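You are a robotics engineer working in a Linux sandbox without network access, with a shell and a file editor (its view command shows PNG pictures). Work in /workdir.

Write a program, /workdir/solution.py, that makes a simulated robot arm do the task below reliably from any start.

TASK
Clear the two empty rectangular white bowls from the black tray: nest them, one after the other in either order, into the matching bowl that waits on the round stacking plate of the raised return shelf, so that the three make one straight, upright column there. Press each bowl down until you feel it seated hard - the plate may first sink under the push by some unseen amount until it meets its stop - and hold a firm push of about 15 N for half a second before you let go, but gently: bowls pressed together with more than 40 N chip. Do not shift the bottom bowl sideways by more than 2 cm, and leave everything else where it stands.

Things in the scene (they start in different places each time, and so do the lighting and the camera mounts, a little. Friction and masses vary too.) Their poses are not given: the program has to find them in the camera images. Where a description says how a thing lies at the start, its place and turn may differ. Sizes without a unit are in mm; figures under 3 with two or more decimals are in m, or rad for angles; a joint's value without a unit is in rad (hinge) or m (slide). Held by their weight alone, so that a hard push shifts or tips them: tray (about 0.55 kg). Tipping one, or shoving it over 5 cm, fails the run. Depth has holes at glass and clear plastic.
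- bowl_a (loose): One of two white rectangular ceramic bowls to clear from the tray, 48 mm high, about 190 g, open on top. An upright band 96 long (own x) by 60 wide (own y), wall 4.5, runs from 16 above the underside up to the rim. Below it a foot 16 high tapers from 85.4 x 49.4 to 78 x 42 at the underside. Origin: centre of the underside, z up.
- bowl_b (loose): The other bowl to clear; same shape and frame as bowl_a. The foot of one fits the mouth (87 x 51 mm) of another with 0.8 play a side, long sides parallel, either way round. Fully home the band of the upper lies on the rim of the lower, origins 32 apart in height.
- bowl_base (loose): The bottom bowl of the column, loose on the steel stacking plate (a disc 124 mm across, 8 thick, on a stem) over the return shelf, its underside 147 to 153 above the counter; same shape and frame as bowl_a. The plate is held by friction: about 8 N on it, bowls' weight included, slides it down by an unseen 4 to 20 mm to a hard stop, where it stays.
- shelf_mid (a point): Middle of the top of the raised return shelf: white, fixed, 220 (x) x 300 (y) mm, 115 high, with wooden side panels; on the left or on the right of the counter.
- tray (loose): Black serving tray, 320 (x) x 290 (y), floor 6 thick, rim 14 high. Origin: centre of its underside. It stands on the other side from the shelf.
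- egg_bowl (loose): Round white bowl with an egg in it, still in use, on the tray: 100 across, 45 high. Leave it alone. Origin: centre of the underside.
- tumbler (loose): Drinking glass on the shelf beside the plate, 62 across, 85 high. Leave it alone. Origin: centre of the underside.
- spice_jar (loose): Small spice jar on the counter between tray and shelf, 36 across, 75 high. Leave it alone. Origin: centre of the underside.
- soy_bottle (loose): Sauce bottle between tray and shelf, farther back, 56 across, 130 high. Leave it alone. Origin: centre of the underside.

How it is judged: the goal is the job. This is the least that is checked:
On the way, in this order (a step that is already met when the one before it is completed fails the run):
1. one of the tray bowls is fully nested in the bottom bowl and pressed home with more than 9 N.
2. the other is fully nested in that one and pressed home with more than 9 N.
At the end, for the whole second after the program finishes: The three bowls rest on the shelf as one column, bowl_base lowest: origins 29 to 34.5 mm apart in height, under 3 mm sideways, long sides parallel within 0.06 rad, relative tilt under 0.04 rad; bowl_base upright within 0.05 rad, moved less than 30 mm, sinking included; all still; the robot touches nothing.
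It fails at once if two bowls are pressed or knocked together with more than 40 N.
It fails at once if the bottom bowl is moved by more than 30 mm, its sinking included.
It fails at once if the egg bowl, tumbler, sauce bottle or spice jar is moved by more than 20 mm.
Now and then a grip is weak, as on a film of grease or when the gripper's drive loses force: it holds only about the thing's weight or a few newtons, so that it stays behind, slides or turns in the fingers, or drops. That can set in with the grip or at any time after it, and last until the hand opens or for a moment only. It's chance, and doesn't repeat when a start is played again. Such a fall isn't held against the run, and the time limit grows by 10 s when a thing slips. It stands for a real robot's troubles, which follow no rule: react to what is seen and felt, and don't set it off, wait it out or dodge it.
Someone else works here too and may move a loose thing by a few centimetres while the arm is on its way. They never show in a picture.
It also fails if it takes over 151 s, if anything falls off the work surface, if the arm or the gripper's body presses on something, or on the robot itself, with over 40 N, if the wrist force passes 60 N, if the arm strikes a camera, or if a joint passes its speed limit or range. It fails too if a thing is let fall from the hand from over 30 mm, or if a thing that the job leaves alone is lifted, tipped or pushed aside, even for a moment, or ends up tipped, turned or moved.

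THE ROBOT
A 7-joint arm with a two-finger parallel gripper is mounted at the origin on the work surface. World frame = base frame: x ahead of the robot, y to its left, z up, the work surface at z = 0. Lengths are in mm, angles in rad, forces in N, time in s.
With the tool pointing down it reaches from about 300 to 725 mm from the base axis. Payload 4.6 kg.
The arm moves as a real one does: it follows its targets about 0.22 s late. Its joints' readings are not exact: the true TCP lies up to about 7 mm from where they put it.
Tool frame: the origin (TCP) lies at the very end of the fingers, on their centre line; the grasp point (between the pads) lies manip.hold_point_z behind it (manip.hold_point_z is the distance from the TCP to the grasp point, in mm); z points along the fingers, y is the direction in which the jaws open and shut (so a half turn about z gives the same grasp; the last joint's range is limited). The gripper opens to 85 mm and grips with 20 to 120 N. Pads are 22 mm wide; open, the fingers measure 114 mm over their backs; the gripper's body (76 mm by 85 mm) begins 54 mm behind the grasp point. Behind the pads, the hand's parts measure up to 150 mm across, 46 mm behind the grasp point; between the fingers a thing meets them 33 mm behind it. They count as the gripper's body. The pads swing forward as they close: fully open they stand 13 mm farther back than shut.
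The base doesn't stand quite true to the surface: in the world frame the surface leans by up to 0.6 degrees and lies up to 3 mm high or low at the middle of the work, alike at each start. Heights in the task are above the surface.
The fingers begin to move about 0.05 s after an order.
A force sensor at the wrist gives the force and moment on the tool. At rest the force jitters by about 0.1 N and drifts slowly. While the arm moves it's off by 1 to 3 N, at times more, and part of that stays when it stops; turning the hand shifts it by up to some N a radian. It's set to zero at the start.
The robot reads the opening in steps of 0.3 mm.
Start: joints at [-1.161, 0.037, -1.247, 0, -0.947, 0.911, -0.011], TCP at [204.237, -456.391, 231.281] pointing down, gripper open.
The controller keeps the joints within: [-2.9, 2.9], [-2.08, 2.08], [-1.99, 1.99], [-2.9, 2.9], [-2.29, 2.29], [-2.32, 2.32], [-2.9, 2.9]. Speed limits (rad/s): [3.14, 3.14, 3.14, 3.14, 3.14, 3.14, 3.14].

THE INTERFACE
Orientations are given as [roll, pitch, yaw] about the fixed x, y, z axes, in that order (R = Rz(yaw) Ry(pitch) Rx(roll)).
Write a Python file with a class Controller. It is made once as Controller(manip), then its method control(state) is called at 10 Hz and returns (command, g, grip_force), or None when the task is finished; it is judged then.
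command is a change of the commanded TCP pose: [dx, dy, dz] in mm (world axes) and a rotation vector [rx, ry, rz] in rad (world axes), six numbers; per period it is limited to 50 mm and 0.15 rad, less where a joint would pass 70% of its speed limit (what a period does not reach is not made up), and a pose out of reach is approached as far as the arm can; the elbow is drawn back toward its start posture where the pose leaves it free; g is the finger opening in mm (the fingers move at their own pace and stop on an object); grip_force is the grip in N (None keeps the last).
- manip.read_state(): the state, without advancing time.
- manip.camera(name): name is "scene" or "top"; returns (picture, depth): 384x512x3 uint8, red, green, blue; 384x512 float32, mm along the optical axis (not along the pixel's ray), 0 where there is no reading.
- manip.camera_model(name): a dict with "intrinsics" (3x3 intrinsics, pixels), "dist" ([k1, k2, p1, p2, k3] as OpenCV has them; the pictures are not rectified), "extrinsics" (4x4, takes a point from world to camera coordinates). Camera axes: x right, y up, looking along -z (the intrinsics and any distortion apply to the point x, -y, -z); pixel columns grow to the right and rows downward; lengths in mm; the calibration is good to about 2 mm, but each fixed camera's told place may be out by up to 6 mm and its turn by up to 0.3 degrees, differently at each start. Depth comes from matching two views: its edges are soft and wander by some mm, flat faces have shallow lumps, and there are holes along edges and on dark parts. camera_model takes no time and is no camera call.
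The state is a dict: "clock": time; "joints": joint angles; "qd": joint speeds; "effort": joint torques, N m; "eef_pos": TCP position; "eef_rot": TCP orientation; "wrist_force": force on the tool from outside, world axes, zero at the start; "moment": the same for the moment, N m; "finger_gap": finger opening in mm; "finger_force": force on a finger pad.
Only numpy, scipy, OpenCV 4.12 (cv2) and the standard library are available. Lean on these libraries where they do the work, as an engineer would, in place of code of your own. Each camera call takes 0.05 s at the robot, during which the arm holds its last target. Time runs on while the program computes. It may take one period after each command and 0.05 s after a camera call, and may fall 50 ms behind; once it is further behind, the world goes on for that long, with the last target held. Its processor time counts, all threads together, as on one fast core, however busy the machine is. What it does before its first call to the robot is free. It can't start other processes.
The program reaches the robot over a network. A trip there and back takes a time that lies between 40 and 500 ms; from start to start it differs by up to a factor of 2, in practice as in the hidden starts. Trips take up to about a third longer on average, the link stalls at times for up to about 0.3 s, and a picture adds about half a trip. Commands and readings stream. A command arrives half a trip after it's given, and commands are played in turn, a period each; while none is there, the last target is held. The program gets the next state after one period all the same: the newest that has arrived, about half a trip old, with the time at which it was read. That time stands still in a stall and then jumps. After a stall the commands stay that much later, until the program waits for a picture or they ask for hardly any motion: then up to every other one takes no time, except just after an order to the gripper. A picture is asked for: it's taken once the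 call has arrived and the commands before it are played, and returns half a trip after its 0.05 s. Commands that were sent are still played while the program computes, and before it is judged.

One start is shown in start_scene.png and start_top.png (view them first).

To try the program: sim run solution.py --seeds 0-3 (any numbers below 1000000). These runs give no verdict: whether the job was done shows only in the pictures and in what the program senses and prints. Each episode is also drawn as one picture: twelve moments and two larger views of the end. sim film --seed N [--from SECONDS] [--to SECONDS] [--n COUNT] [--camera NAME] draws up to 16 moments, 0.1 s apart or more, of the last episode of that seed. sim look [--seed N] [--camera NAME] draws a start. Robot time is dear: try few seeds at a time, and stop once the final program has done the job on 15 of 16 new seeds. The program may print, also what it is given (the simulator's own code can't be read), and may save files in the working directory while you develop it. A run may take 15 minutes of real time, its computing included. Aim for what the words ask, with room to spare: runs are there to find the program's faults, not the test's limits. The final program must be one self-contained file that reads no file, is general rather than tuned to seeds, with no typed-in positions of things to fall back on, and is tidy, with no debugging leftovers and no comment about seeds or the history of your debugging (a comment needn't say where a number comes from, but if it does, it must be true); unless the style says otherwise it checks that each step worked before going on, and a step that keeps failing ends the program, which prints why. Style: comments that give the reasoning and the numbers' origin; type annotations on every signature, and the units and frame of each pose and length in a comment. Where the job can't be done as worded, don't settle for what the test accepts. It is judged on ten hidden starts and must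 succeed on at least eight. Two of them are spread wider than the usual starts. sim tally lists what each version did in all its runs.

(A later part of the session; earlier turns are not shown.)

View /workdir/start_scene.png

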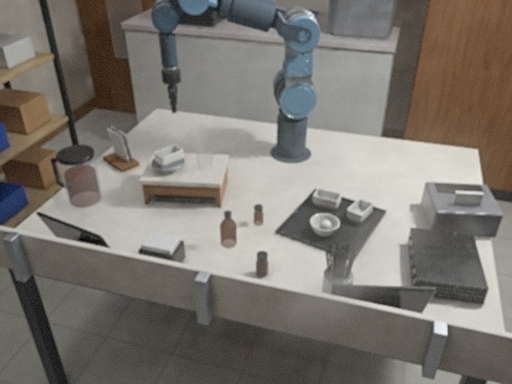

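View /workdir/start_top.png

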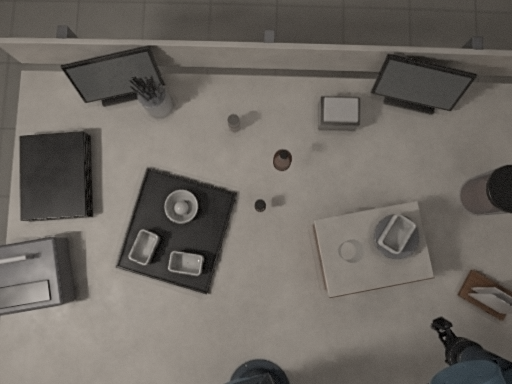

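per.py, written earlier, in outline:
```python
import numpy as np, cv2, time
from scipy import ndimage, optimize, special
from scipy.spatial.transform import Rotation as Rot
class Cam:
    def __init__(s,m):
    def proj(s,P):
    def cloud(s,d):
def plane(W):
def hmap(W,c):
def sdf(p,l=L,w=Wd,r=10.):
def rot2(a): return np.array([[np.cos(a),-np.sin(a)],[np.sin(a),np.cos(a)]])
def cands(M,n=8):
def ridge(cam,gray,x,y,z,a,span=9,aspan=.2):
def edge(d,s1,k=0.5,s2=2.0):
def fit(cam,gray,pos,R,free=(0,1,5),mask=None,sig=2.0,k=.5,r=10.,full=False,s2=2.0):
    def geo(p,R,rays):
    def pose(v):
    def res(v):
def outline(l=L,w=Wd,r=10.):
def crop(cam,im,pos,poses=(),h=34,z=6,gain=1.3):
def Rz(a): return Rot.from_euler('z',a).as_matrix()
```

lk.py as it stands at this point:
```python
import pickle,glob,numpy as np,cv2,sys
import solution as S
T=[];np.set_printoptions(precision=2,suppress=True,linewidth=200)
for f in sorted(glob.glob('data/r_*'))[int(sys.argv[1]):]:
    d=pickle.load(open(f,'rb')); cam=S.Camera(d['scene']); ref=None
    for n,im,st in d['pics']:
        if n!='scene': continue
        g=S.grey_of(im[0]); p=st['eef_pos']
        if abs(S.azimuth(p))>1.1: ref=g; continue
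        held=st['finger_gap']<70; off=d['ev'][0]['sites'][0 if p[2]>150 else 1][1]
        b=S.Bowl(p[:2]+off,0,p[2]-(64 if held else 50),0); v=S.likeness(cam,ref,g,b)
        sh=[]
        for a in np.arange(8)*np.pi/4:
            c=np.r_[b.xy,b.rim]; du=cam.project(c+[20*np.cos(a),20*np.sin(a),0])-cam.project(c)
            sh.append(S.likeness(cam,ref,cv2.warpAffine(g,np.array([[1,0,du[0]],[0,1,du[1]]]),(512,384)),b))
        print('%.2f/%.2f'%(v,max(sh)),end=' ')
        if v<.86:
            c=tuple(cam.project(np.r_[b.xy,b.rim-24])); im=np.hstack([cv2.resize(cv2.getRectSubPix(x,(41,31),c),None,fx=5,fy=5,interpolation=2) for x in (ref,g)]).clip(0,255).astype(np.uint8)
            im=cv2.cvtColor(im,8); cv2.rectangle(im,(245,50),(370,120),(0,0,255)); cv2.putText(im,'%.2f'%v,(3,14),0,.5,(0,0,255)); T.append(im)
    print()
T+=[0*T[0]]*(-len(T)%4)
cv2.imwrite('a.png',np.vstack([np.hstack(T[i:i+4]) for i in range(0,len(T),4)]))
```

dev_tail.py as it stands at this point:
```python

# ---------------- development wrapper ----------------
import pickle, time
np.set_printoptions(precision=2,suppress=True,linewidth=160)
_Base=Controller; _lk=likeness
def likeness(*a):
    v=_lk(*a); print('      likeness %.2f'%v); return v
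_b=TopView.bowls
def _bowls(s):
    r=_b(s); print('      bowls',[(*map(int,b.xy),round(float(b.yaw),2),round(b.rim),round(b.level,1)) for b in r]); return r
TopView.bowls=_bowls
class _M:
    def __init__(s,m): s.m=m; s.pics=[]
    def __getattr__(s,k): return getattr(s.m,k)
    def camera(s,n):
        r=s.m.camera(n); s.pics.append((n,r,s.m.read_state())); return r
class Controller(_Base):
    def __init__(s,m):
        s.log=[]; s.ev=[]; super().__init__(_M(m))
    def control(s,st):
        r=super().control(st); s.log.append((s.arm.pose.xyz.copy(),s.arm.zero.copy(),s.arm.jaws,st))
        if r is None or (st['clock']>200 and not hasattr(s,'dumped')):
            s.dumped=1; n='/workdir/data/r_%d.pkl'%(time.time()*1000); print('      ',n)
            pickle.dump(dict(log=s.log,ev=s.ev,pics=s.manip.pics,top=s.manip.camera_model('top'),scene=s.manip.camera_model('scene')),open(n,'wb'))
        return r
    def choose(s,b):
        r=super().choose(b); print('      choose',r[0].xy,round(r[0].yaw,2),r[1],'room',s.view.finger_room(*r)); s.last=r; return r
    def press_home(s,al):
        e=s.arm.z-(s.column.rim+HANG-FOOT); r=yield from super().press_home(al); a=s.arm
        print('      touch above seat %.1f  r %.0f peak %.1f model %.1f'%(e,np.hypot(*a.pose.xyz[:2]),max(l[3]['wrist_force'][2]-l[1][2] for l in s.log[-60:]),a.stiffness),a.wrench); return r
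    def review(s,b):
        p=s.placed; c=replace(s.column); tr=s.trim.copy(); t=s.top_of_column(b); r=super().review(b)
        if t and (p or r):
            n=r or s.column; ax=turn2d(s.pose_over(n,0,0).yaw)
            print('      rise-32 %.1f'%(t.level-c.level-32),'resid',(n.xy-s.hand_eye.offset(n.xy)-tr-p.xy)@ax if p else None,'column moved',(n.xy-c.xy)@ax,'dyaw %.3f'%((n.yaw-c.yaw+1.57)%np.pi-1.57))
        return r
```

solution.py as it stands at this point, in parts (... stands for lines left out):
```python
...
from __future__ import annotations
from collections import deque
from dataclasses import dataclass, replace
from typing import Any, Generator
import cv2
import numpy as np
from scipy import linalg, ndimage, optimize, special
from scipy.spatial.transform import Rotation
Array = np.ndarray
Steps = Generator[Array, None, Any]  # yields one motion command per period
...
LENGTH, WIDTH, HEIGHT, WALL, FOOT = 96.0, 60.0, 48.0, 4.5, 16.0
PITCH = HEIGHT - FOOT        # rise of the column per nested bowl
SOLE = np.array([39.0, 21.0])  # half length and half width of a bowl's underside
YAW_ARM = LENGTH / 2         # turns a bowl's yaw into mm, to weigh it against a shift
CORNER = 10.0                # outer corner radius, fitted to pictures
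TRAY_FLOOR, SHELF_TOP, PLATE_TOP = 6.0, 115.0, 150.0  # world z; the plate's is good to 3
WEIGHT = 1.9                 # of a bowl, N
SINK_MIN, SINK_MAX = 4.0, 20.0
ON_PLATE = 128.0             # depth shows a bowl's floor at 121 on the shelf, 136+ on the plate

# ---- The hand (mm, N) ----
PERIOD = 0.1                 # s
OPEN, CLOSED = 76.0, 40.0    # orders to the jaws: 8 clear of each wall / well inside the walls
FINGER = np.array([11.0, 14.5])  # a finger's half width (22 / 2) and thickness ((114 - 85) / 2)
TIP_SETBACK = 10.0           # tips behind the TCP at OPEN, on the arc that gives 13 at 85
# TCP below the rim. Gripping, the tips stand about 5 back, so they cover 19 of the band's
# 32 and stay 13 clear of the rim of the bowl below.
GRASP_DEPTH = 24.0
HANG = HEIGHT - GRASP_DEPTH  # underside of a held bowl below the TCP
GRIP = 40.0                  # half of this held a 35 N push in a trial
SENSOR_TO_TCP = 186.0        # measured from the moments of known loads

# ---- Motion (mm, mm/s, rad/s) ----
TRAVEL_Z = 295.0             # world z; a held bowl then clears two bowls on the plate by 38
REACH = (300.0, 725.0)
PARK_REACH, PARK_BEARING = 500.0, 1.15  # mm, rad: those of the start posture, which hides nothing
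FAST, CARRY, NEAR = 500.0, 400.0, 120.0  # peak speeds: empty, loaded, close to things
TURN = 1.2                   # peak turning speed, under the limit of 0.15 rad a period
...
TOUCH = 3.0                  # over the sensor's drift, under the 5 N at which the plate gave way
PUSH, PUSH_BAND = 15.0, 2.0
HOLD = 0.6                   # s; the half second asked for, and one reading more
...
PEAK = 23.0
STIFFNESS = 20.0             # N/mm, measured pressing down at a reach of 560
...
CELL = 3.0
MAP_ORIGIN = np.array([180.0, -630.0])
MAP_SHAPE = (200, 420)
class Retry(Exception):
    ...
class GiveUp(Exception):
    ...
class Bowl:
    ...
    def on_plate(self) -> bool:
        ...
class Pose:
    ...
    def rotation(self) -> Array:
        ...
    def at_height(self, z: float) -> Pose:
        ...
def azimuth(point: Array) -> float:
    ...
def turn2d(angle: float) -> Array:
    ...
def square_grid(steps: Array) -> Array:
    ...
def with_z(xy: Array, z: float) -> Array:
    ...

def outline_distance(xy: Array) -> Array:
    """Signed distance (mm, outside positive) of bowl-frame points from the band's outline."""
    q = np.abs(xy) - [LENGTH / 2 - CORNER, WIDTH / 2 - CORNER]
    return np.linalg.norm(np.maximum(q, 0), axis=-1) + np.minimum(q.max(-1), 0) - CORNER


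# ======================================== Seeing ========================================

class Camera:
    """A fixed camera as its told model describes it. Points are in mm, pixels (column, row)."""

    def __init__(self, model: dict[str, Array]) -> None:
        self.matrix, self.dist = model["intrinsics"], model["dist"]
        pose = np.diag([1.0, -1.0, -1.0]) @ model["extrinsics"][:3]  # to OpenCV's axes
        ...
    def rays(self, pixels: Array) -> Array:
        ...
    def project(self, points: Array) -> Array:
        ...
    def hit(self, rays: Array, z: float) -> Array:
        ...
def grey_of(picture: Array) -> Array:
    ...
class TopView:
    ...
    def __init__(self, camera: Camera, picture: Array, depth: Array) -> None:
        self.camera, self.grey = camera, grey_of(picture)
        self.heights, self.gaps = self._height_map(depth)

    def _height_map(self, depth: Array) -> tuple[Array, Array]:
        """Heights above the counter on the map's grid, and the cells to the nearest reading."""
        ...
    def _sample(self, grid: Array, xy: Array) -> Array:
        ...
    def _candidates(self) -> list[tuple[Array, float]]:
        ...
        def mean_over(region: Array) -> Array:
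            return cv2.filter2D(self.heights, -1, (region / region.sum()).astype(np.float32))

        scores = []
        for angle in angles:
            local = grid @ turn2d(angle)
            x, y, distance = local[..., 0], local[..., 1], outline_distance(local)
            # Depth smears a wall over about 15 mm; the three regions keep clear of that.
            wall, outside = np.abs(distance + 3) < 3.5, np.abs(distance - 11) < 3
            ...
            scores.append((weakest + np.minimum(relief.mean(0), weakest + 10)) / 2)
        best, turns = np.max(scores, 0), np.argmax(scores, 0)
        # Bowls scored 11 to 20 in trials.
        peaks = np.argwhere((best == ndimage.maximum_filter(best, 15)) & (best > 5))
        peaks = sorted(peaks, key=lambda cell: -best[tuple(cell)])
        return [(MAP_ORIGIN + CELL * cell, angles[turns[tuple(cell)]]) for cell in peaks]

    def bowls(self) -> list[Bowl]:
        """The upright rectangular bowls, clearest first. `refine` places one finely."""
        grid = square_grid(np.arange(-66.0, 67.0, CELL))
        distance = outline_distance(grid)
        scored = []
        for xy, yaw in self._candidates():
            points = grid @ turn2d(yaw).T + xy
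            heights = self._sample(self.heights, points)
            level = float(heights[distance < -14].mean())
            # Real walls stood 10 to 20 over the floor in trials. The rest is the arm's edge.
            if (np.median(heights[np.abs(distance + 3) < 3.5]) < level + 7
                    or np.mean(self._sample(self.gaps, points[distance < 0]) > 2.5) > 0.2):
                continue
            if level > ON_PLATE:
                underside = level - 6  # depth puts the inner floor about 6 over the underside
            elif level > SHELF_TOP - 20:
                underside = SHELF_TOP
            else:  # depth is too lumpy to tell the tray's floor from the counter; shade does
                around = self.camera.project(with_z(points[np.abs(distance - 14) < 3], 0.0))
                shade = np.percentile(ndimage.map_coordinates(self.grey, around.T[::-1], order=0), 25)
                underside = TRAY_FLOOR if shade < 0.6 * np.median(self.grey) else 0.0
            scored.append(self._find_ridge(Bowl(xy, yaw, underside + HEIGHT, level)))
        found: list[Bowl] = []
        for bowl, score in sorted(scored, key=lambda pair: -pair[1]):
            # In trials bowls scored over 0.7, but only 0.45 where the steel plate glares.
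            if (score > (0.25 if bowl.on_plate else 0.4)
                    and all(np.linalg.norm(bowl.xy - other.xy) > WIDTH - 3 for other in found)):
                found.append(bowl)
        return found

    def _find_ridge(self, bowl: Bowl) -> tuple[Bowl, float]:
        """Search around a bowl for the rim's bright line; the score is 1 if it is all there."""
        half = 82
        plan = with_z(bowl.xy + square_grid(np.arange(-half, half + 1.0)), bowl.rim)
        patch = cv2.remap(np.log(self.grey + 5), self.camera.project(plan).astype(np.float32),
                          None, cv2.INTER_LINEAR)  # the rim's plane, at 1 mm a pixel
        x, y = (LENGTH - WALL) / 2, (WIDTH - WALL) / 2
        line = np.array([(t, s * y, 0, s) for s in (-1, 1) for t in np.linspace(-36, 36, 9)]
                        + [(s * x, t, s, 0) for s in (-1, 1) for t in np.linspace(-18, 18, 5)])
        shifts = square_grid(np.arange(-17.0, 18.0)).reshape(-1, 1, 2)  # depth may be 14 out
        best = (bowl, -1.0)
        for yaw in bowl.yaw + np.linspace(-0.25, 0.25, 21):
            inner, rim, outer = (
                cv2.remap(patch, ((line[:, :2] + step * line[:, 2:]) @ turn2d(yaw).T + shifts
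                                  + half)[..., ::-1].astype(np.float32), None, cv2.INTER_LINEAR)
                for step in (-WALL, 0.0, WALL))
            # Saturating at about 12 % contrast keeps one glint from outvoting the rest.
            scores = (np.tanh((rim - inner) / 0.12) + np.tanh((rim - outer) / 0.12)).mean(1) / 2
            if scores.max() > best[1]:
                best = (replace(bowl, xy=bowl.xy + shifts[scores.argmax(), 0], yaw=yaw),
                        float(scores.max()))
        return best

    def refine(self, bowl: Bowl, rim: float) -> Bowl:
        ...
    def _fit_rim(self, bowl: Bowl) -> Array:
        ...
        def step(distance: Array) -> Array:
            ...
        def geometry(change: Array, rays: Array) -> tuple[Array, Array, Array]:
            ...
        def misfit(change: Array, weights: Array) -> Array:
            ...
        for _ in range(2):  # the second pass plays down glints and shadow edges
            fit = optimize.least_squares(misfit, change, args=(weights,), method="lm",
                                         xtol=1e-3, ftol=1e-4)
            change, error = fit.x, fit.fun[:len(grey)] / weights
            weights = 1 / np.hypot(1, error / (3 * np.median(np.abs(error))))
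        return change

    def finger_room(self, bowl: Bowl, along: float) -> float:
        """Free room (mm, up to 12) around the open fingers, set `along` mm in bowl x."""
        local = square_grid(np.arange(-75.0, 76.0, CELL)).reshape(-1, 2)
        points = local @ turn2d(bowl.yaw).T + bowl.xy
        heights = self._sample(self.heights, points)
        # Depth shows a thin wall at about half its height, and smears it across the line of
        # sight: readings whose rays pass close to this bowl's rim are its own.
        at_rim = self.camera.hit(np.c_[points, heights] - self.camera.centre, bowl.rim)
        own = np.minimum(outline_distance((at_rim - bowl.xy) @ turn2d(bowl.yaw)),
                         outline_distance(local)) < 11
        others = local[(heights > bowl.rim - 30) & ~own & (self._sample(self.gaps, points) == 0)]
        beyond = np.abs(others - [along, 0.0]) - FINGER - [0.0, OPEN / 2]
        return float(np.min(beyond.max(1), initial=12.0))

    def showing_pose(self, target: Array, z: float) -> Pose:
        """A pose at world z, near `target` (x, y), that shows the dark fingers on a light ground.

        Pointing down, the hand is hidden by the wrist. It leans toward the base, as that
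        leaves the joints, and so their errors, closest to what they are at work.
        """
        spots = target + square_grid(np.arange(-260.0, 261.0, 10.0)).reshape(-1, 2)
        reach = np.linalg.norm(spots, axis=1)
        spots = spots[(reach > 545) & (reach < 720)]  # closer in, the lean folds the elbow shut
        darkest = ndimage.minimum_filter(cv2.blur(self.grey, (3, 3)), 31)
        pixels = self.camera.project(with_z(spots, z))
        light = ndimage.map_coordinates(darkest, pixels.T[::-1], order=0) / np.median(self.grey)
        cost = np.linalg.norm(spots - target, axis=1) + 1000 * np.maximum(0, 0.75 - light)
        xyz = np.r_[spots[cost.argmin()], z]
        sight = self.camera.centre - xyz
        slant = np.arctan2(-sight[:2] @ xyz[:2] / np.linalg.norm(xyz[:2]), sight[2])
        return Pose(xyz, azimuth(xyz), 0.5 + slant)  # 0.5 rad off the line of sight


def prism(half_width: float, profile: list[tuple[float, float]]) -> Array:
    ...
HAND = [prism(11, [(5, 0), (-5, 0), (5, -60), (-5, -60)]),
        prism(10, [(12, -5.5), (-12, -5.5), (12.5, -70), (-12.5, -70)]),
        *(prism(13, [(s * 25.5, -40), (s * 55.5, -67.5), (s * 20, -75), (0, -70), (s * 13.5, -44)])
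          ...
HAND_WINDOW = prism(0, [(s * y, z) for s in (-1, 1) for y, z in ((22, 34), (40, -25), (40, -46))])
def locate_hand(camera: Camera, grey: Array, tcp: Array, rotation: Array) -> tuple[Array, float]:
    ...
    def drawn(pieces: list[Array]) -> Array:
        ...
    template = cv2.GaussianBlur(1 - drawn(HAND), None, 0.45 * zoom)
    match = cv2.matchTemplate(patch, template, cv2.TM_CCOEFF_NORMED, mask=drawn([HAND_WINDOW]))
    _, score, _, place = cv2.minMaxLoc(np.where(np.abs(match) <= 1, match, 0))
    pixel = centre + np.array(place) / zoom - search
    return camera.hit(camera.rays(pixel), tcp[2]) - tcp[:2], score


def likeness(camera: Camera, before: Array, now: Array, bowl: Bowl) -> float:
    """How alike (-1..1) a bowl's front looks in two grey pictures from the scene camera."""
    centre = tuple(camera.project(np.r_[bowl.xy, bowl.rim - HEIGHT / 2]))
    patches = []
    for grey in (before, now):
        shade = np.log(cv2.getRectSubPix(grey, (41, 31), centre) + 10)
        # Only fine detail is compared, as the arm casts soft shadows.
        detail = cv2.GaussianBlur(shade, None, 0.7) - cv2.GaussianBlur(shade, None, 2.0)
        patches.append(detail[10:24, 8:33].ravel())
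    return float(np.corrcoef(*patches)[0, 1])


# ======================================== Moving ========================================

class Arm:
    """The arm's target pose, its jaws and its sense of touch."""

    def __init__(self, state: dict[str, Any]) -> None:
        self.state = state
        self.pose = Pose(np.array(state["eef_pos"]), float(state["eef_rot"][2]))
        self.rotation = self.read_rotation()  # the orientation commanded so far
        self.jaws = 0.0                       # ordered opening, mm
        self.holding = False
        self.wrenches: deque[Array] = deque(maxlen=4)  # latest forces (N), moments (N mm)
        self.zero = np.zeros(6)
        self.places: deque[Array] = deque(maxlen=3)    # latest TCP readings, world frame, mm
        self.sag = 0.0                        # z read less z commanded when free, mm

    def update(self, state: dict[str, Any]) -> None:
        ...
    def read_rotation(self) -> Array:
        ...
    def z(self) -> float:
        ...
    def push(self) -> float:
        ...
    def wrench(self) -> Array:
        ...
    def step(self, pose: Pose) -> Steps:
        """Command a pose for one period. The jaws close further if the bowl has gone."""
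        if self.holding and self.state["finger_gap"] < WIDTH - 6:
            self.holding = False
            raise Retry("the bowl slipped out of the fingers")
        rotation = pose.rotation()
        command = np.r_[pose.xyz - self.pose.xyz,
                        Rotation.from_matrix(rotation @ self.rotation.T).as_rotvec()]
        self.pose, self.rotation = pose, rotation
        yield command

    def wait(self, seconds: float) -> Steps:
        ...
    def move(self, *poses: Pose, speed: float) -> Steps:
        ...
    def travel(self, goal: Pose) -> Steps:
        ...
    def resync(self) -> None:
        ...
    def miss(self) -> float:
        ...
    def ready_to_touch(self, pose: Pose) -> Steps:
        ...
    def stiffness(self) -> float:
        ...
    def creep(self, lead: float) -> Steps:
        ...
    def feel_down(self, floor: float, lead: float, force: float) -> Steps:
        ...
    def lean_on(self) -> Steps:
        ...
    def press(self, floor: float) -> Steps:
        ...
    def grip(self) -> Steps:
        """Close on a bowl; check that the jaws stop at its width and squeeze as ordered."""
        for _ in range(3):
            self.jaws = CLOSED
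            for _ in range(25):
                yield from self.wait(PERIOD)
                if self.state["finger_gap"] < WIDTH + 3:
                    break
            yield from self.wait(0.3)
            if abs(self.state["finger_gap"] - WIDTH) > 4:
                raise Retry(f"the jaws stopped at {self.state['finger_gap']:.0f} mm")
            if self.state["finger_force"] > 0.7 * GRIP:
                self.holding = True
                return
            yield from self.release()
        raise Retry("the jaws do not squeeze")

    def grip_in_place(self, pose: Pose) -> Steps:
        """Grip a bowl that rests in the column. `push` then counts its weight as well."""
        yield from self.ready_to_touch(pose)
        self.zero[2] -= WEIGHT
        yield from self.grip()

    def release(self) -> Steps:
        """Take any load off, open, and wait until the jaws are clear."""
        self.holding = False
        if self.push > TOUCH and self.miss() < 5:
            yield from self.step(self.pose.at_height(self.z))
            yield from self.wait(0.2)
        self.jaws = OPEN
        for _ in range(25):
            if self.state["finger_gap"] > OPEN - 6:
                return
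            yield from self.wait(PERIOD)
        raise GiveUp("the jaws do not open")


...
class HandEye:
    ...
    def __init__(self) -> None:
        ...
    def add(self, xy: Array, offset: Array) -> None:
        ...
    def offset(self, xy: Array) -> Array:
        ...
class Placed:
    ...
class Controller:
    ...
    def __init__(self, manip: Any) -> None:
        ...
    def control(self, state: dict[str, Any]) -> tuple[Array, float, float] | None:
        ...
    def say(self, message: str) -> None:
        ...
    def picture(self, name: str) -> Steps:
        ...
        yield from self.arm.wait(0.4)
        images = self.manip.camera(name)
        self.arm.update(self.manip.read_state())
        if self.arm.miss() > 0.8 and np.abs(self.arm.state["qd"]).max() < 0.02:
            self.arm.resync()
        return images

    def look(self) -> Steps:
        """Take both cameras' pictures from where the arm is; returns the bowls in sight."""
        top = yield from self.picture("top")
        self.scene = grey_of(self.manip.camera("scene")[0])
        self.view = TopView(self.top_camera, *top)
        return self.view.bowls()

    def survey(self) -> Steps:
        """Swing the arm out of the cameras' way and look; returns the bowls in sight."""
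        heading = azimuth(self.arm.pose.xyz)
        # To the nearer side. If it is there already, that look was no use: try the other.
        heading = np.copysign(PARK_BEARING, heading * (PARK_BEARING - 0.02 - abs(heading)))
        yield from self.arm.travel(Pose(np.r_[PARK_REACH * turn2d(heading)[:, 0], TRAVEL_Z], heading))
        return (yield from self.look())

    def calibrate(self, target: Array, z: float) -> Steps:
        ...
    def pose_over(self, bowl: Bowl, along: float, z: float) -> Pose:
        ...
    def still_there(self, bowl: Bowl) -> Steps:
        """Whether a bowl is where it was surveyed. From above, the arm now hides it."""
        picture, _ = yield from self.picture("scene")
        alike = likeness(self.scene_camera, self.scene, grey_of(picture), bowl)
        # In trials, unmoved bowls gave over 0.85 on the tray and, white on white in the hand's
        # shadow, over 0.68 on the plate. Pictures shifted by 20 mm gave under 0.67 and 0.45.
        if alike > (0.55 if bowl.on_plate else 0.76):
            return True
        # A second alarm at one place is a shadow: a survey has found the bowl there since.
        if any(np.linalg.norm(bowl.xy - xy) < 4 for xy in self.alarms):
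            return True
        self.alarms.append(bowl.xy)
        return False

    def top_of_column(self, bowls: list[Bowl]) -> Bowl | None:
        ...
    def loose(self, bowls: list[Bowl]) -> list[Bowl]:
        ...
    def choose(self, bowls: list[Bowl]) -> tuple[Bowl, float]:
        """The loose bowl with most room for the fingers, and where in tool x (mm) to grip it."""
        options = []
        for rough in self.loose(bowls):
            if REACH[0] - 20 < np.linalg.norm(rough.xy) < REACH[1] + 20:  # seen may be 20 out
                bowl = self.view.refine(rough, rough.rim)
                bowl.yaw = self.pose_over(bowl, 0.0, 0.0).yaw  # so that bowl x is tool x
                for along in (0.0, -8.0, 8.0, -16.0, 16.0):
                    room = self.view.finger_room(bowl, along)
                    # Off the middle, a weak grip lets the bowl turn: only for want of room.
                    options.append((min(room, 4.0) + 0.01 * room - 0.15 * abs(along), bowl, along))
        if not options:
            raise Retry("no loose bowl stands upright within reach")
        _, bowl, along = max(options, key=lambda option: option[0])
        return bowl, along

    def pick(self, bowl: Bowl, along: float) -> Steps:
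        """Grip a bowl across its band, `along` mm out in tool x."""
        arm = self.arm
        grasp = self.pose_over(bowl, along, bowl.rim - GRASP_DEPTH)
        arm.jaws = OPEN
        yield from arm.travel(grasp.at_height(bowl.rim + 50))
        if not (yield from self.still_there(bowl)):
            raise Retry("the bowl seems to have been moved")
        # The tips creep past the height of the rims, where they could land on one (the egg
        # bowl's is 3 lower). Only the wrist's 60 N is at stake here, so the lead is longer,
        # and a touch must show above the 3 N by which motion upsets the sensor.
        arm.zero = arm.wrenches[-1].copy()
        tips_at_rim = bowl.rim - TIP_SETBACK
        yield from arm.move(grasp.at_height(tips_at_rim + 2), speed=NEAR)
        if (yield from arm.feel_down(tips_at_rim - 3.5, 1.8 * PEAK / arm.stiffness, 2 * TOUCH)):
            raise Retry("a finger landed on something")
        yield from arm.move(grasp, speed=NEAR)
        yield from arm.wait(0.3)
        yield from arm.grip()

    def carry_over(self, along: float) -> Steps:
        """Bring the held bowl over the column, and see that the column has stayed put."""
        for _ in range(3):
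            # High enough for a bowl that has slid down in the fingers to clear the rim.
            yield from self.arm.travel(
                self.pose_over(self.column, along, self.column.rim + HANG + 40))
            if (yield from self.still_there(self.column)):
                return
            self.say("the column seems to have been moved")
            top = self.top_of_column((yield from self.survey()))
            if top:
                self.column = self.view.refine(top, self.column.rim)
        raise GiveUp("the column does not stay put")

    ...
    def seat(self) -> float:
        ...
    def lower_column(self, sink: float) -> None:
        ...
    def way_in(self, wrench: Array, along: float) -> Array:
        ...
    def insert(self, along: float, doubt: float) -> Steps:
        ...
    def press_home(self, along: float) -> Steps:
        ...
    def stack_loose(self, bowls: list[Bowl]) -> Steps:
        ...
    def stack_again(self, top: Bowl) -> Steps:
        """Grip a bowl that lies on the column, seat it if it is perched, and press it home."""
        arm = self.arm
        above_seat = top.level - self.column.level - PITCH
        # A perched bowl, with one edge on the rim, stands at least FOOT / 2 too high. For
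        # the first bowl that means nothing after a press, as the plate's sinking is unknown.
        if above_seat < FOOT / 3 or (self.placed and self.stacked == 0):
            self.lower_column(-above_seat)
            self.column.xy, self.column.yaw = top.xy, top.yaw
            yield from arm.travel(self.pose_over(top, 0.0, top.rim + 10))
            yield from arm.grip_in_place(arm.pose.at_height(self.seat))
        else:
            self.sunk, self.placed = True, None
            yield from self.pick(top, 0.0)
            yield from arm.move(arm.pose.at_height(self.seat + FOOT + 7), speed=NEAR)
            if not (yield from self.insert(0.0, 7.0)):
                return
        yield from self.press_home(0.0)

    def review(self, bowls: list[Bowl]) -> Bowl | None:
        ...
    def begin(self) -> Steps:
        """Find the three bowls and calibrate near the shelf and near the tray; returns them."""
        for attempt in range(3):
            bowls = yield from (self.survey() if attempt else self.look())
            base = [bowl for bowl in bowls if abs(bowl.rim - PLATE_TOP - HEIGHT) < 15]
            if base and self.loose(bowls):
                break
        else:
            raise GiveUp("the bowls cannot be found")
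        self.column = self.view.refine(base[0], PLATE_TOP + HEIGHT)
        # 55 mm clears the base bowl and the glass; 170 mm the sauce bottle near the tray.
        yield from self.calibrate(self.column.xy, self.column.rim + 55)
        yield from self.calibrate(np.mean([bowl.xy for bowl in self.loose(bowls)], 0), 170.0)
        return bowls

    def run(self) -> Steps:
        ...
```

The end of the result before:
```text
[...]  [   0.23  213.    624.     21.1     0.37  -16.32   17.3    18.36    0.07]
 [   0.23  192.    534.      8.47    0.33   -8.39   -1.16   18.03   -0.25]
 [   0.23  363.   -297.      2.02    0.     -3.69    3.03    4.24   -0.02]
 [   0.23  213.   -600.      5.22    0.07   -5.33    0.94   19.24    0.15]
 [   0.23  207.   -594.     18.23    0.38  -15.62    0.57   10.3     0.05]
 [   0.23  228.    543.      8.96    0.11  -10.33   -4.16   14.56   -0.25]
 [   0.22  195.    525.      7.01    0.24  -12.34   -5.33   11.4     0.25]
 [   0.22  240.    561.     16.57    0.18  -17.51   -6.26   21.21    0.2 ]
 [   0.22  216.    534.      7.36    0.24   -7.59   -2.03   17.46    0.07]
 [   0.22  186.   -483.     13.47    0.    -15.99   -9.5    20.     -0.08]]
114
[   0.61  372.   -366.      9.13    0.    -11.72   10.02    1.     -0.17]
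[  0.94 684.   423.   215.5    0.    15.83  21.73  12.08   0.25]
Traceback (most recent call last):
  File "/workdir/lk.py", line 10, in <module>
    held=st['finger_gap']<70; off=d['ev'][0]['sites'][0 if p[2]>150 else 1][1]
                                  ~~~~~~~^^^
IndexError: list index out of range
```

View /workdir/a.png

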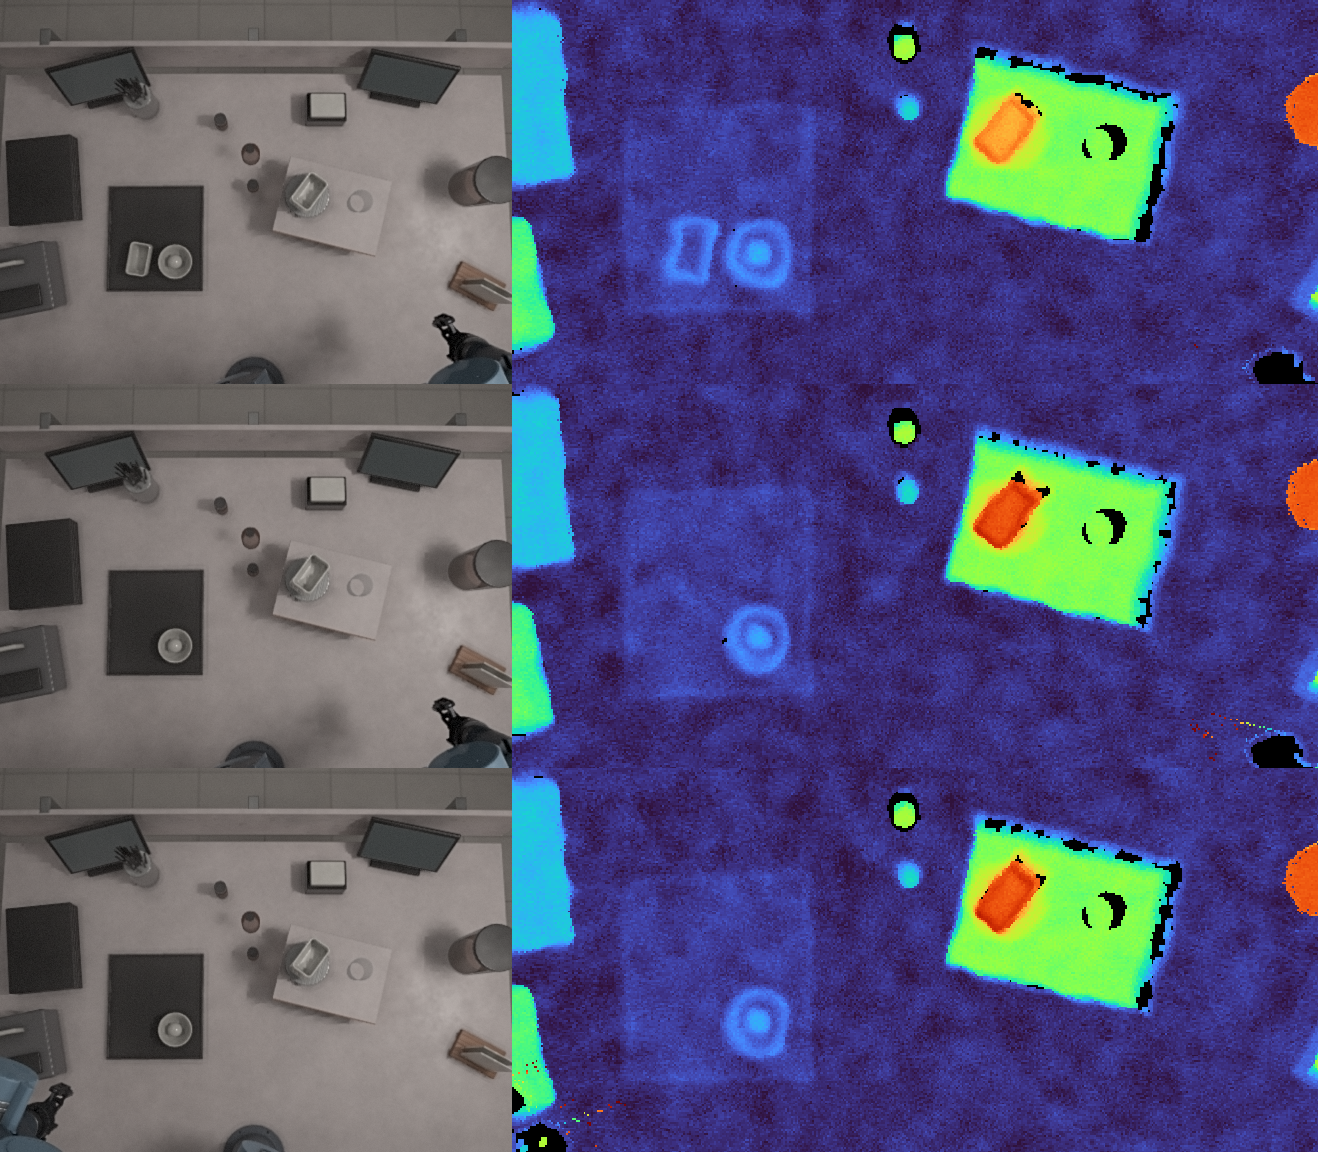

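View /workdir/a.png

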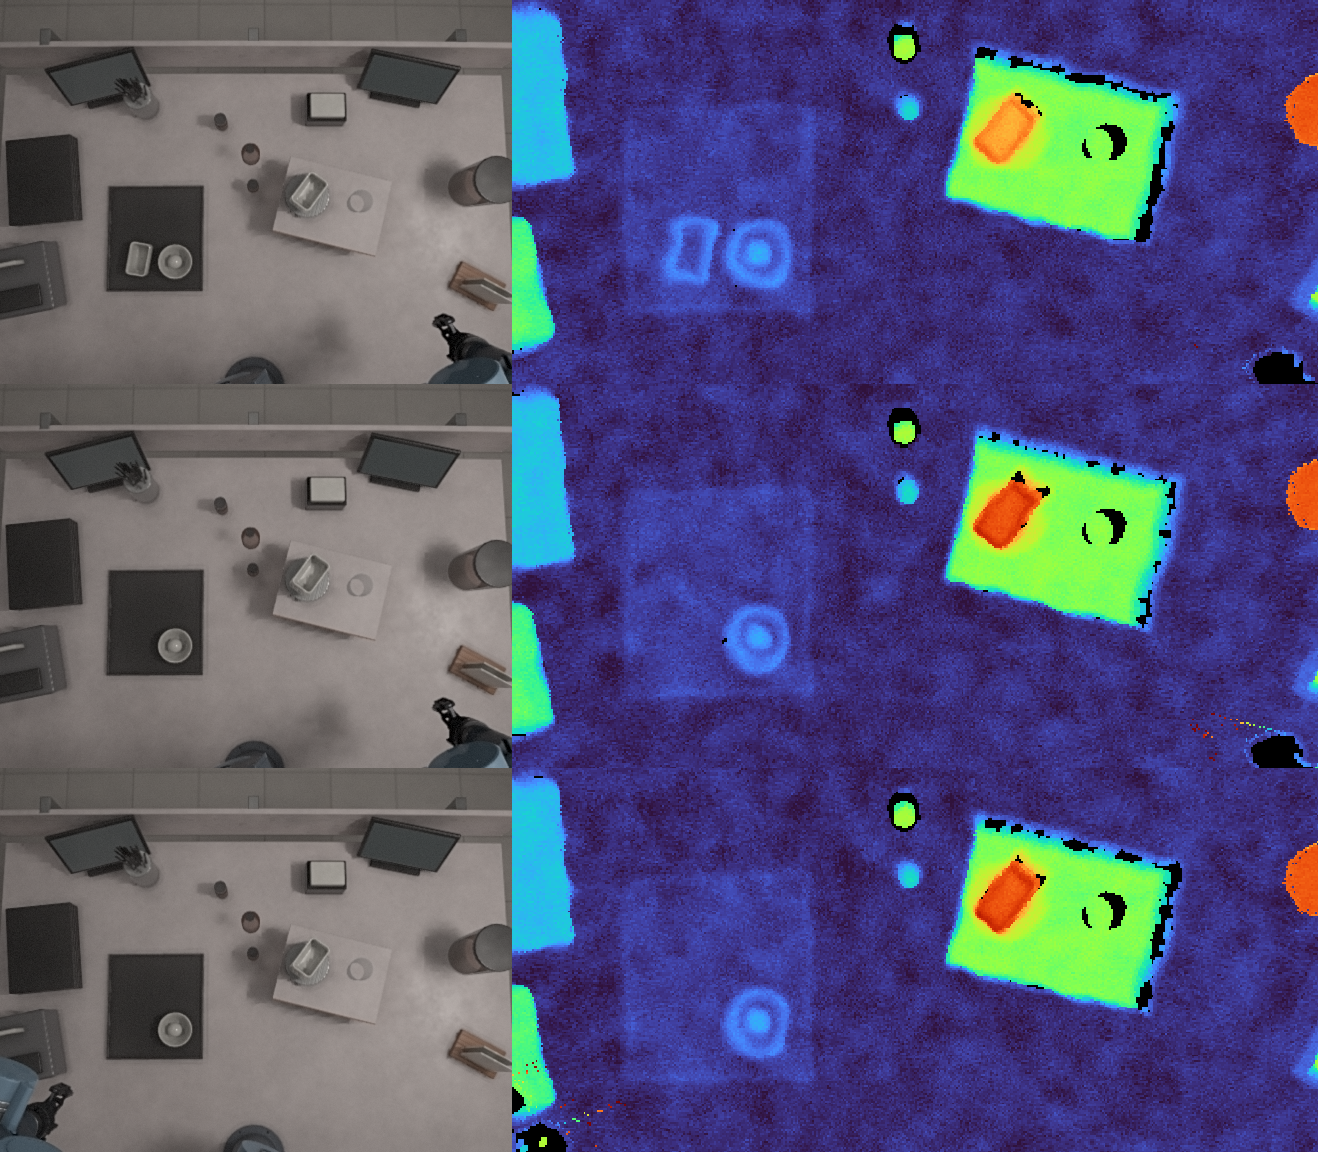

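```bash
cd /workdir; python3 - <<'E'
s=open('solution.py').read()
def rep(a,b,n=1):
    global s
    assert s.count(a)==n,(a,s.count(a)); s=s.replace(a,b)
def between(a,b,new):
    global s
    i=s.index(a); j=s.index(b,i) if b else len(s); s=s[:i]+new+s[j:]
between('    def bowls(self)','    def _find_ridge','''    def _grey_at(self, points: Array) -> Array:
        """Brightness of the picture where points (n, 3) fall."""
        return ndimage.map_coordinates(self.grey, self.camera.project(points).T[::-1], order=1)

    def _rough_bowl(self, xy: Array, yaw: float) -> Bowl:
        """A bowl at a given place and turn, its height taken from what it stands on."""
        level = float(self._sample(self.heights, FLOOR_SPOTS @ turn2d(yaw).T + xy).mean())
        if level > ON_PLATE:
            underside = level - 6  # depth puts the inner floor about 6 over the underside
        elif level > SHELF_TOP - 20:
            underside = SHELF_TOP
        else:  # depth is too lumpy to tell the tray's floor from the counter; shade does
            shade = self._grey_at(with_z(GROUND_SPOTS @ turn2d(yaw).T + xy, 0.0))
            underside = TRAY_FLOOR if np.percentile(shade, 25) < self.dark else 0.0
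        return Bowl(xy, yaw, underside + HEIGHT, level)

    def bowls(self, expected: Bowl | None) -> list[Bowl]:
        """The upright rectangular bowls, clearest first. `refine` places one finely.

        On a tall column depth loses the walls, so one is also sought where it is `expected`.
        """
        guesses = [self._rough_bowl(expected.xy, expected.yaw)] if expected else []
        for xy, yaw in self._candidates():
            guess, wall = self._rough_bowl(xy, yaw), WALL_SPOTS @ turn2d(yaw).T + xy
            # Real walls stood 10 to 22 over the floor in trials. Gaps mark the arm's edge.
            if (np.median(self._sample(self.heights, wall)) > guess.level + 7
                    and np.mean(self._sample(self.gaps, wall) > 2.5) < 0.25):
                guesses.append(guess)
        found: list[Bowl] = []
        for bowl, score in sorted(map(self._find_ridge, guesses), key=lambda pair: -pair[1]):
            # In trials bowls on the tray scored over 0.7, on a glaring plate only 0.45.
            if (score > (0.33 if bowl.on_plate else 0.45)
                    and all(np.linalg.norm(bowl.xy - other.xy) > WIDTH - 3 for other in found)):
                found.append(replace(bowl, level=self._rough_bowl(bowl.xy, bowl.yaw).level))
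        return found

''')
rep("        self.heights, self.gaps = self._height_map(depth)\n","""        self.heights, self.gaps = self._height_map(depth)
        # The counter fills most of the picture; the tray is under half as bright.
        self.dark = 0.62 * float(np.median(self.grey))
""")
rep("# ======================================== Seeing ========================================\n",'''def spots_between(inner: float, outer: float) -> Array:
    """Bowl-frame points (mm), a cell apart, between two signed distances from the outline."""
    grid = square_grid(np.arange(-66.0, 67.0, CELL))
    distance = outline_distance(grid)
    return grid[(distance > inner) & (distance < outer)]


# Depth smears a wall over about 15 mm; floor and ground are sampled clear of that.
FLOOR_SPOTS = spots_between(-WIDTH, -14)
WALL_SPOTS = spots_between(-6.5, 0.5)
GROUND_SPOTS = spots_between(11, 17)


# ======================================== Seeing ========================================
''')
rep("            # Depth smears a wall over about 15 mm; the three regions keep clear of that.\n","")
between("    def finger_room","    def showing_pose",'''    def flank_gap(self, bowl: Bowl, along: float) -> float:
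        """The narrower gap (mm, up to 36) beside a bowl for fingers `along` mm out in bowl x."""
        x, y = np.meshgrid(along + np.linspace(-1, 1, 9) * (FINGER_WIDTH / 2 + 2),
                           np.r_[-36:-3, 4:37])
        gaps = np.abs(y.ravel())
        local = np.c_[x.ravel(), y.ravel() + np.sign(y.ravel()) * WIDTH / 2]
        points = local @ turn2d(bowl.yaw).T + bowl.xy
        # Depth says what is tall (a thin wall shows at half its height), but its edges wander.
        # The picture says where a white thing ends, against the dark tray.
        heights = self._sample(ndimage.maximum_filter(self.heights, 3), points)
        light = self._grey_at(with_z(points, bowl.rim)) > 1.15 * self.dark
        blocked = (heights > bowl.rim - 30) & (light | (heights > bowl.rim + 5))
        # The bowl's own outer wall shows on the side that faces the camera.
        at_foot = self.camera.hit(with_z(points, bowl.rim) - self.camera.centre, bowl.rim - PITCH)
        own = outline_distance((at_foot - bowl.xy) @ turn2d(bowl.yaw)) < 4
        return float(np.min(gaps[blocked & ~own], initial=36))

''')
between("OPEN, CLOSED =","# TCP below the rim.",'''OPEN, CLOSED = 76.0, 40.0    # orders to the jaws: 8 clear of each wall / well inside the walls
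FINGER_WIDTH, FINGER_THICKNESS = 22.0, 14.5  # the latter is (114 - 85) / 2
# The tips swing back on an arc as the jaws open: openings, and the tips behind the TCP there.
TIP_SETBACK = ([60.0, 85.0], [5.0, 13.0])
''')
rep("        self.holding = False\n        self.wrenches","        self.opening = OPEN                   # how far they may open where they are, mm\n        self.holding = False\n        self.wrenches")
rep('''        self.jaws = OPEN
        for _ in range(25):
            if self.state["finger_gap"] > OPEN - 6:''','''        self.jaws = self.opening
        for _ in range(25):
            if self.state["finger_gap"] > self.opening - 2:''')
rep('''                if self.state["finger_gap"] < WIDTH + 3:''','''                if self.state["finger_gap"] < WIDTH + 2:''')
rep('''    def look(self) -> Steps:
        """Take both cameras' pictures from where the arm is; returns the bowls in sight."""''','''    def look(self, expected: Bowl | None) -> Steps:
        """Take both cameras' pictures from where the arm is; returns the bowls in sight."""''')
rep("return self.view.bowls()","return self.view.bowls(expected)")
rep("def survey(self) ->","def survey(self, expected: Bowl | None) ->")
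rep("(yield from self.look())","(yield from self.look(expected))")
rep("self.survey() if attempt else self.look()","self.survey(None) if attempt else self.look(None)")
rep("self.survey()","self.survey(self.column)",2)
between("                    room = self.view.finger_room","        if not options",'''                    # A gap of 24 leaves 4.5 mm on each side of a finger. Off the middle a weak
                    # grip lets the bowl turn, so that is only done for want of room.
                    gap = self.view.flank_gap(bowl, along)
                    options.append((min(gap, 24.0) + 0.01 * gap - 0.2 * abs(along), bowl, along))
''')
rep('''        arm.jaws = OPEN
''','''        # In a narrow gap the finger goes down its middle, but 3.5 mm (three times the usual
        # aiming error) clear of the bowl.
        clearance = (self.view.flank_gap(bowl, along) - FINGER_THICKNESS) / 2
        arm.jaws = arm.opening = OPEN if bowl.on_plate else min(OPEN, WIDTH + 2 * max(clearance, 3.5))
''')
rep("tips_at_rim = bowl.rim - TIP_SETBACK","tips_at_rim = bowl.rim - np.interp(arm.opening, *TIP_SETBACK)")
rep('''        yield from arm.wait(0.3)
        yield from arm.grip()
''','''        yield from arm.wait(0.3)
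        yield from arm.grip()
        arm.opening = OPEN
''')
rep('''        yield from self.ready_to_touch(pose)
        self.zero[2] -= WEIGHT''','''        yield from self.ready_to_touch(pose)
        self.zero[2] -= WEIGHT''')
rep('''            yield from arm.travel(self.pose_over(top, 0.0, top.rim + 10))''','''            arm.jaws = arm.opening = OPEN
            yield from arm.travel(self.pose_over(top, 0.0, top.rim + 10))''')
open('solution.py','w').write(s)
s=open('dev_tail.py').read()
s=s.replace("def _bowls(s):\n    r=_b(s)","def _bowls(s,e):\n    r=_b(s,e)").replace("'room',s.view.finger_room","'gap',s.view.flank_gap")
open('dev_tail.py','w').write(s)
E
cat > t2.py <<'E'
import solution as S, pickle,glob,numpy as np,sys,cv2
from per import crop,Cam,Rz
from multiprocessing import Pool
def one(f):
    o=[];txt=''
    d=pickle.load(open(f,'rb')); cam=S.Camera(d['top']); col=None
    for n,im,st in d['pics']:
        if n!='top' or abs(S.azimuth(st['eef_pos']))<1.1: continue
        v=S.TopView(cam,*im); B=v.bowls(col); top=[b for b in B if b.on_plate]
        txt+=' | %d %s'%(len(B),[round(b.level,1) for b in top])
        if col is None:
            for b in B:
                if not b.on_plate:
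                    b=v.refine(b,b.rim); g=[v.flank_gap(b,a) for a in (0,-16,16)]
                    if g[0]<36:
                        c=crop(Cam(d['top']),im[0],np.r_[b.xy,b.rim],[(np.r_[b.xy,b.rim],Rz(b.yaw),(0,0,255))],z=4); cv2.putText(c,str(g),(3,14),0,.5,(0,255,255))
                        for sg in(-1,1):
                            P=np.array([[-11,sg*(30+g[0])],[11,sg*(30+g[0])]])@S.turn2d(b.yaw).T+b.xy; u=cam.project(np.r_[b.xy,b.rim]).astype(int)
                            cv2.polylines(c,[((cam.project(S.with_z(P,b.rim))-u+34.5)*4).astype(np.int32)],False,(0,255,0))
                        o.append(c)
        if top: col=v.refine(top[0],top[0].rim)
    return txt,o
R=Pool(4).map(one,sorted(glob.glob('data/r_*'))[int(sys.argv[1]):]); T=sum([r[1] for r in R],[])
for r in R: print(r[0])
T+=[0*T[0]]*(-len(T)%6); cv2.imwrite('b.png',np.vstack([np.hstack(T[i:i+6]) for i in range(0,len(T),6)]))
E
OMP_NUM_THREADS=1 python3 t2.py 0; sed -i "s/off=d\['ev'\].*/off=np.array([-6,0])/" lk.py; python3 lk.py 12
```

View /workdir/b.png

View /workdir/a.png

```text
 | 3 [157.8] | 2 [181.8] | 1 [213.8]
 | 3 [160.2] | 2 [183.2] | 2 [181.9] | 1 [214.2]
 | 3 [157.0] | 3 [157.5] | 2 [177.1] | 1 [207.9]
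 | 3 [156.6] | 2 [175.2] | 2 [173.7] | 1 [205.4] | 1 [207.0] | 1 [207.6] | 1 [206.6] | 1 [206.8] | 1 [206.1]
 | 3 [158.0] | 2 [185.3] | 1 [217.3]
 | 3 [158.2] | 2 [184.9] | 2 [184.2] | 1 [182.7] | 1 [215.5]
 | 3 [156.9] | 2 [178.2] | 2 [178.9] | 1 [210.4]
 | 3 [156.9] | 2 [180.8] | 1 [213.8]
 | 3 [162.9] | 2 [186.1] | 2 [184.3] | 2 [181.6] | 1 [215.7] | 1 [214.8]
 | 3 [156.7] | 2 [181.4] | 1 [215.1]
 | 3 [160.6] | 2 [185.4] | 2 [186.1] | 1 [218.4]
 | 3 [160.3] | 2 [160.2] | 2 [175.6] | 1 [207.4] | 1 [209.1] | 1 [206.9]
 | 3 [155.7] | 2 [178.6] | 1 [208.9]
 | 3 [159.6] | 2 [176.4] | 1 [208.6]
 | 3 [156.8] | 2 [178.5] | 1 [208.9]
 | 3 [161.3] | 2 [173.3] | 1 [206.6]
 | 3 [156.4] | 2 [178.5] | 1 [211.8]
 | 3 [157.7] | 2 [181.9] | 1 [215.9]
 | 3 [159.0] | 3 [159.9] | 2 [181.7] | 1 [215.5]
 | 3 [155.7] | 2 [178.6] | 1 [210.5] | 1 [209.7] | 1 [209.9] | 1 [209.5]
0.98/0.62 0.91/0.26 0.99/0.30 0.88/0.30 
0.99/0.27 0.93/0.03 0.99/-0.10 0.92/0.00 
0.98/0.14 0.95/0.23 0.95/0.14 0.94/0.20 
0.98/0.26 0.96/0.34 0.99/0.26 0.92/0.22 
0.99/0.33 0.94/0.39 0.98/0.36 0.83/0.27 
0.98/0.58 0.81/0.40 0.99/0.22 0.77/0.31 
0.70/0.19 0.94/0.28 0.82/0.24 0.74/0.14 0.85/0.35 
0.99/0.46 0.91/0.43 0.99/0.58 0.89/0.14
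```

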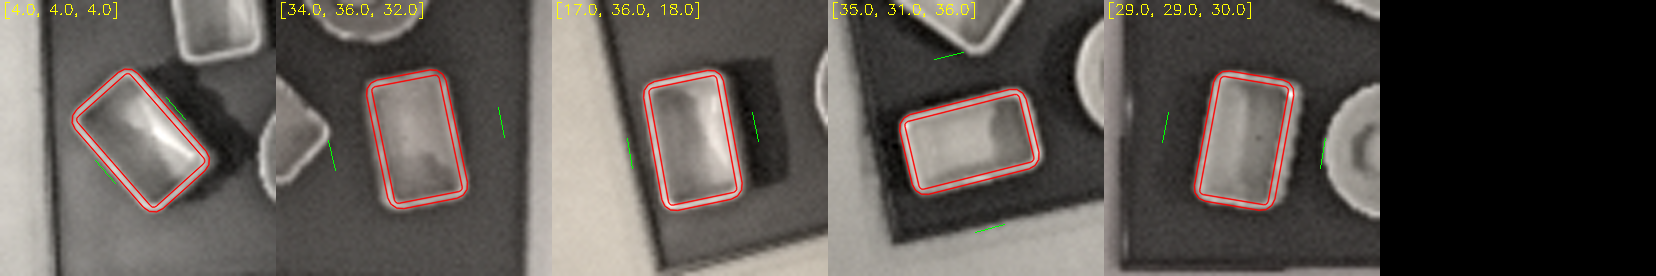

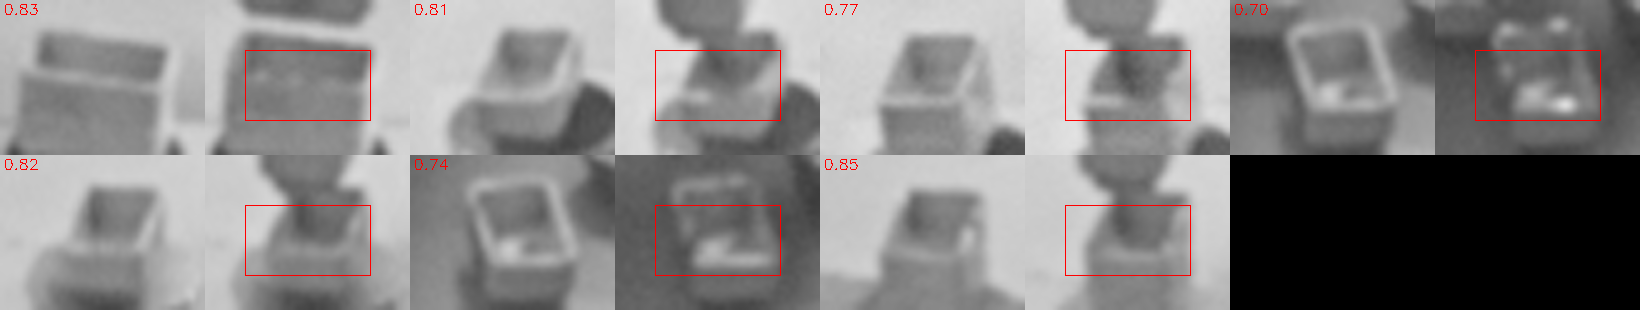

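```bash
cd /workdir; python3 - <<'E'
s=open('solution.py').read()
def rep(a,b,n=1):
    global s
    assert s.count(a)==n,(a,s.count(a)); s=s.replace(a,b)
def between(a,b,new):
    global s
    i=s.index(a); j=s.index(b,i) if b else len(s); s=s[:i]+new+s[j:]
rep("""        # The counter fills most of the picture; the tray is under half as bright.
        self.dark = 0.62 * float(np.median(self.grey))
""","""        self.counter_grey = float(np.median(self.grey))  # the counter fills most of the picture
""")
rep("np.percentile(shade, 25) < self.dark","np.percentile(shade, 35) < 0.8 * self.counter_grey")
rep("/ np.median(self.grey)","/ self.counter_grey")
rep("""        pixels = self.camera.project(with_z(spots, z))
        light = ndimage.map_coordinates(darkest, pixels.T[::-1], order=0) / self.counter_grey
""","""        pixels = self.camera.project(with_z(spots, z))
        light = ndimage.map_coordinates(darkest, pixels.T[::-1], order=0) / self.counter_grey
""")
rep("np.r_[-36:-3, 4:37]","np.r_[-36:-11, 12:37]")
rep("(mm, up to 36)","(mm, 12 to 36)")
rep("> 1.15 * self.dark","> 0.75 * self.counter_grey")
rep("heights > bowl.rim - 30","heights > bowl.rim - 27")
rep("(0.0, -8.0, 8.0, -16.0, 16.0)","(0.0, -8.0, 8.0, -16.0, 16.0, -24.0, 24.0)")
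between("def likeness","# ======================================== Moving",'''def seems_moved(camera: Camera, before: Array, now: Array, bowl: Bowl) -> bool:
    """Whether a bowl's front has left its place between two grey scene pictures."""
    centre = tuple(camera.project(np.r_[bowl.xy, bowl.rim - HEIGHT / 2]))
    details = []
    for grey in (before, now):
        shade = np.log(cv2.getRectSubPix(grey, (61, 45), centre) + 10)
        # Only fine detail is compared, as the arm casts soft shadows.
        details.append(cv2.GaussianBlur(shade, None, 0.7) - cv2.GaussianBlur(shade, None, 2.0))
    top, left = 17, 18  # a window of 14 x 25 pixels, below the hovering hand
    match = cv2.matchTemplate(details[1], details[0][top:top + 14, left:left + 25],
                              cv2.TM_CCOEFF_NORMED)
    # In trials a bowl that stayed matched in place by 0.68 or more, even in the hand's shadow.
    return bool(match[top, left] < max(0.55, match.max() - 0.05))


''')
between("        alike = likeness(","        # A second alarm",'''        if not seems_moved(self.scene_camera, self.scene, grey_of(picture), bowl):
            return True
''')
open('solution.py','w').write(s)
s=open('dev_tail.py').read()
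i=s.index("_Base=Controller"); j=s.index("_b=TopView")
open('dev_tail.py','w').write(s[:i]+"_Base=Controller\n"+s[j:])
E
cat > lk.py <<'E'
import pickle,glob,numpy as np,cv2,sys
import solution as S
fa=n=miss=m=0
for f in sorted(glob.glob('data/r_*')):
    d=pickle.load(open(f,'rb')); cam=S.Camera(d['scene']); ref=None
    for nm,im,st in d['pics']:
        if nm!='scene': continue
        g=S.grey_of(im[0]); p=st['eef_pos']
        if abs(S.azimuth(p))>1.1: ref=g; continue
        b=S.Bowl(p[:2]+[-6,0],0,p[2]-(64 if st['finger_gap']<65 else 50),0); fa+=S.seems_moved(cam,ref,g,b); n+=1
        for a in np.arange(8)*np.pi/4:
          for r in (15,25,40):
            c=np.r_[b.xy,b.rim]; du=cam.project(c+[r*np.cos(a),r*np.sin(a),0])-cam.project(c)
            miss+=not S.seems_moved(cam,ref,cv2.warpAffine(g,np.array([[1,0,du[0]],[0,1,du[1]]]),(512,384)),b); m+=1
print('false',fa,n,'missed',miss,m)
E
python3 lk.py; OMP_NUM_THREADS=1 python3 t2.py 0 >/dev/null
cat > t3.py <<'E'
import solution as S, pickle,glob,numpy as np
for f in sorted(glob.glob('data/r_*')):
    d=pickle.load(open(f,'rb')); v=S.TopView(S.Camera(d['top']),*d['pics'][0][1])
    print([(round(np.percentile(v._grey_at(S.with_z(S.GROUND_SPOTS@S.turn2d(b.yaw).T+b.xy,0.)),35)/v.counter_grey,2).item(),v.flank_gap(v.refine(b,b.rim),0)) for b in v.bowls(None) if not b.on_plate],end=' ')
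E
OMP_NUM_THREADS=1 python3 t3.py
```

```text
false 0 92 missed 0 2208
[(0.3499999940395355, 36.0), (0.33000001311302185, 36.0)] [(0.27000001072883606, 36.0), (0.3400000035762787, 36.0)] [(0.23000000417232513, 36.0), (0.23000000417232513, 36.0)] [(0.36000001430511475, 36.0), (0.3799999952316284, 36.0)] [(0.4000000059604645, 36.0), (0.5699999928474426, 12.0)] [(0.3400000035762787, 36.0), (0.38999998569488525, 36.0)] [(0.3199999928474426, 36.0), (0.3799999952316284, 36.0)] [(0.28999999165534973, 36.0), (0.27000001072883606, 36.0)] [(0.36000001430511475, 36.0), (0.4300000071525574, 34.0)] [(0.36000001430511475, 36.0), (0.3700000047683716, 36.0)] [(0.41999998688697815, 36.0), (0.5299999713897705, 36.0)] [(0.4000000059604645, 36.0), (0.2800000011920929, 36.0)] [(0.3100000023841858, 36.0), (0.27000001072883606, 36.0)] [(0.3499999940395355, 36.0), (0.41999998688697815, 36.0)] [(0.5400000214576721, 36.0), (0.4399999976158142, 36.0)] [(0.4099999964237213, 36.0), (0.41999998688697815, 36.0)] [(0.3700000047683716, 36.0), (0.3400000035762787, 36.0)] [(0.3499999940395355, 36.0), (0.30000001192092896, 36.0)] [(0.30000001192092896, 36.0), (0.23999999463558197, 36.0)] [(0.41999998688697815, 36.0), (0.3700000047683716, 29.0)]
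```

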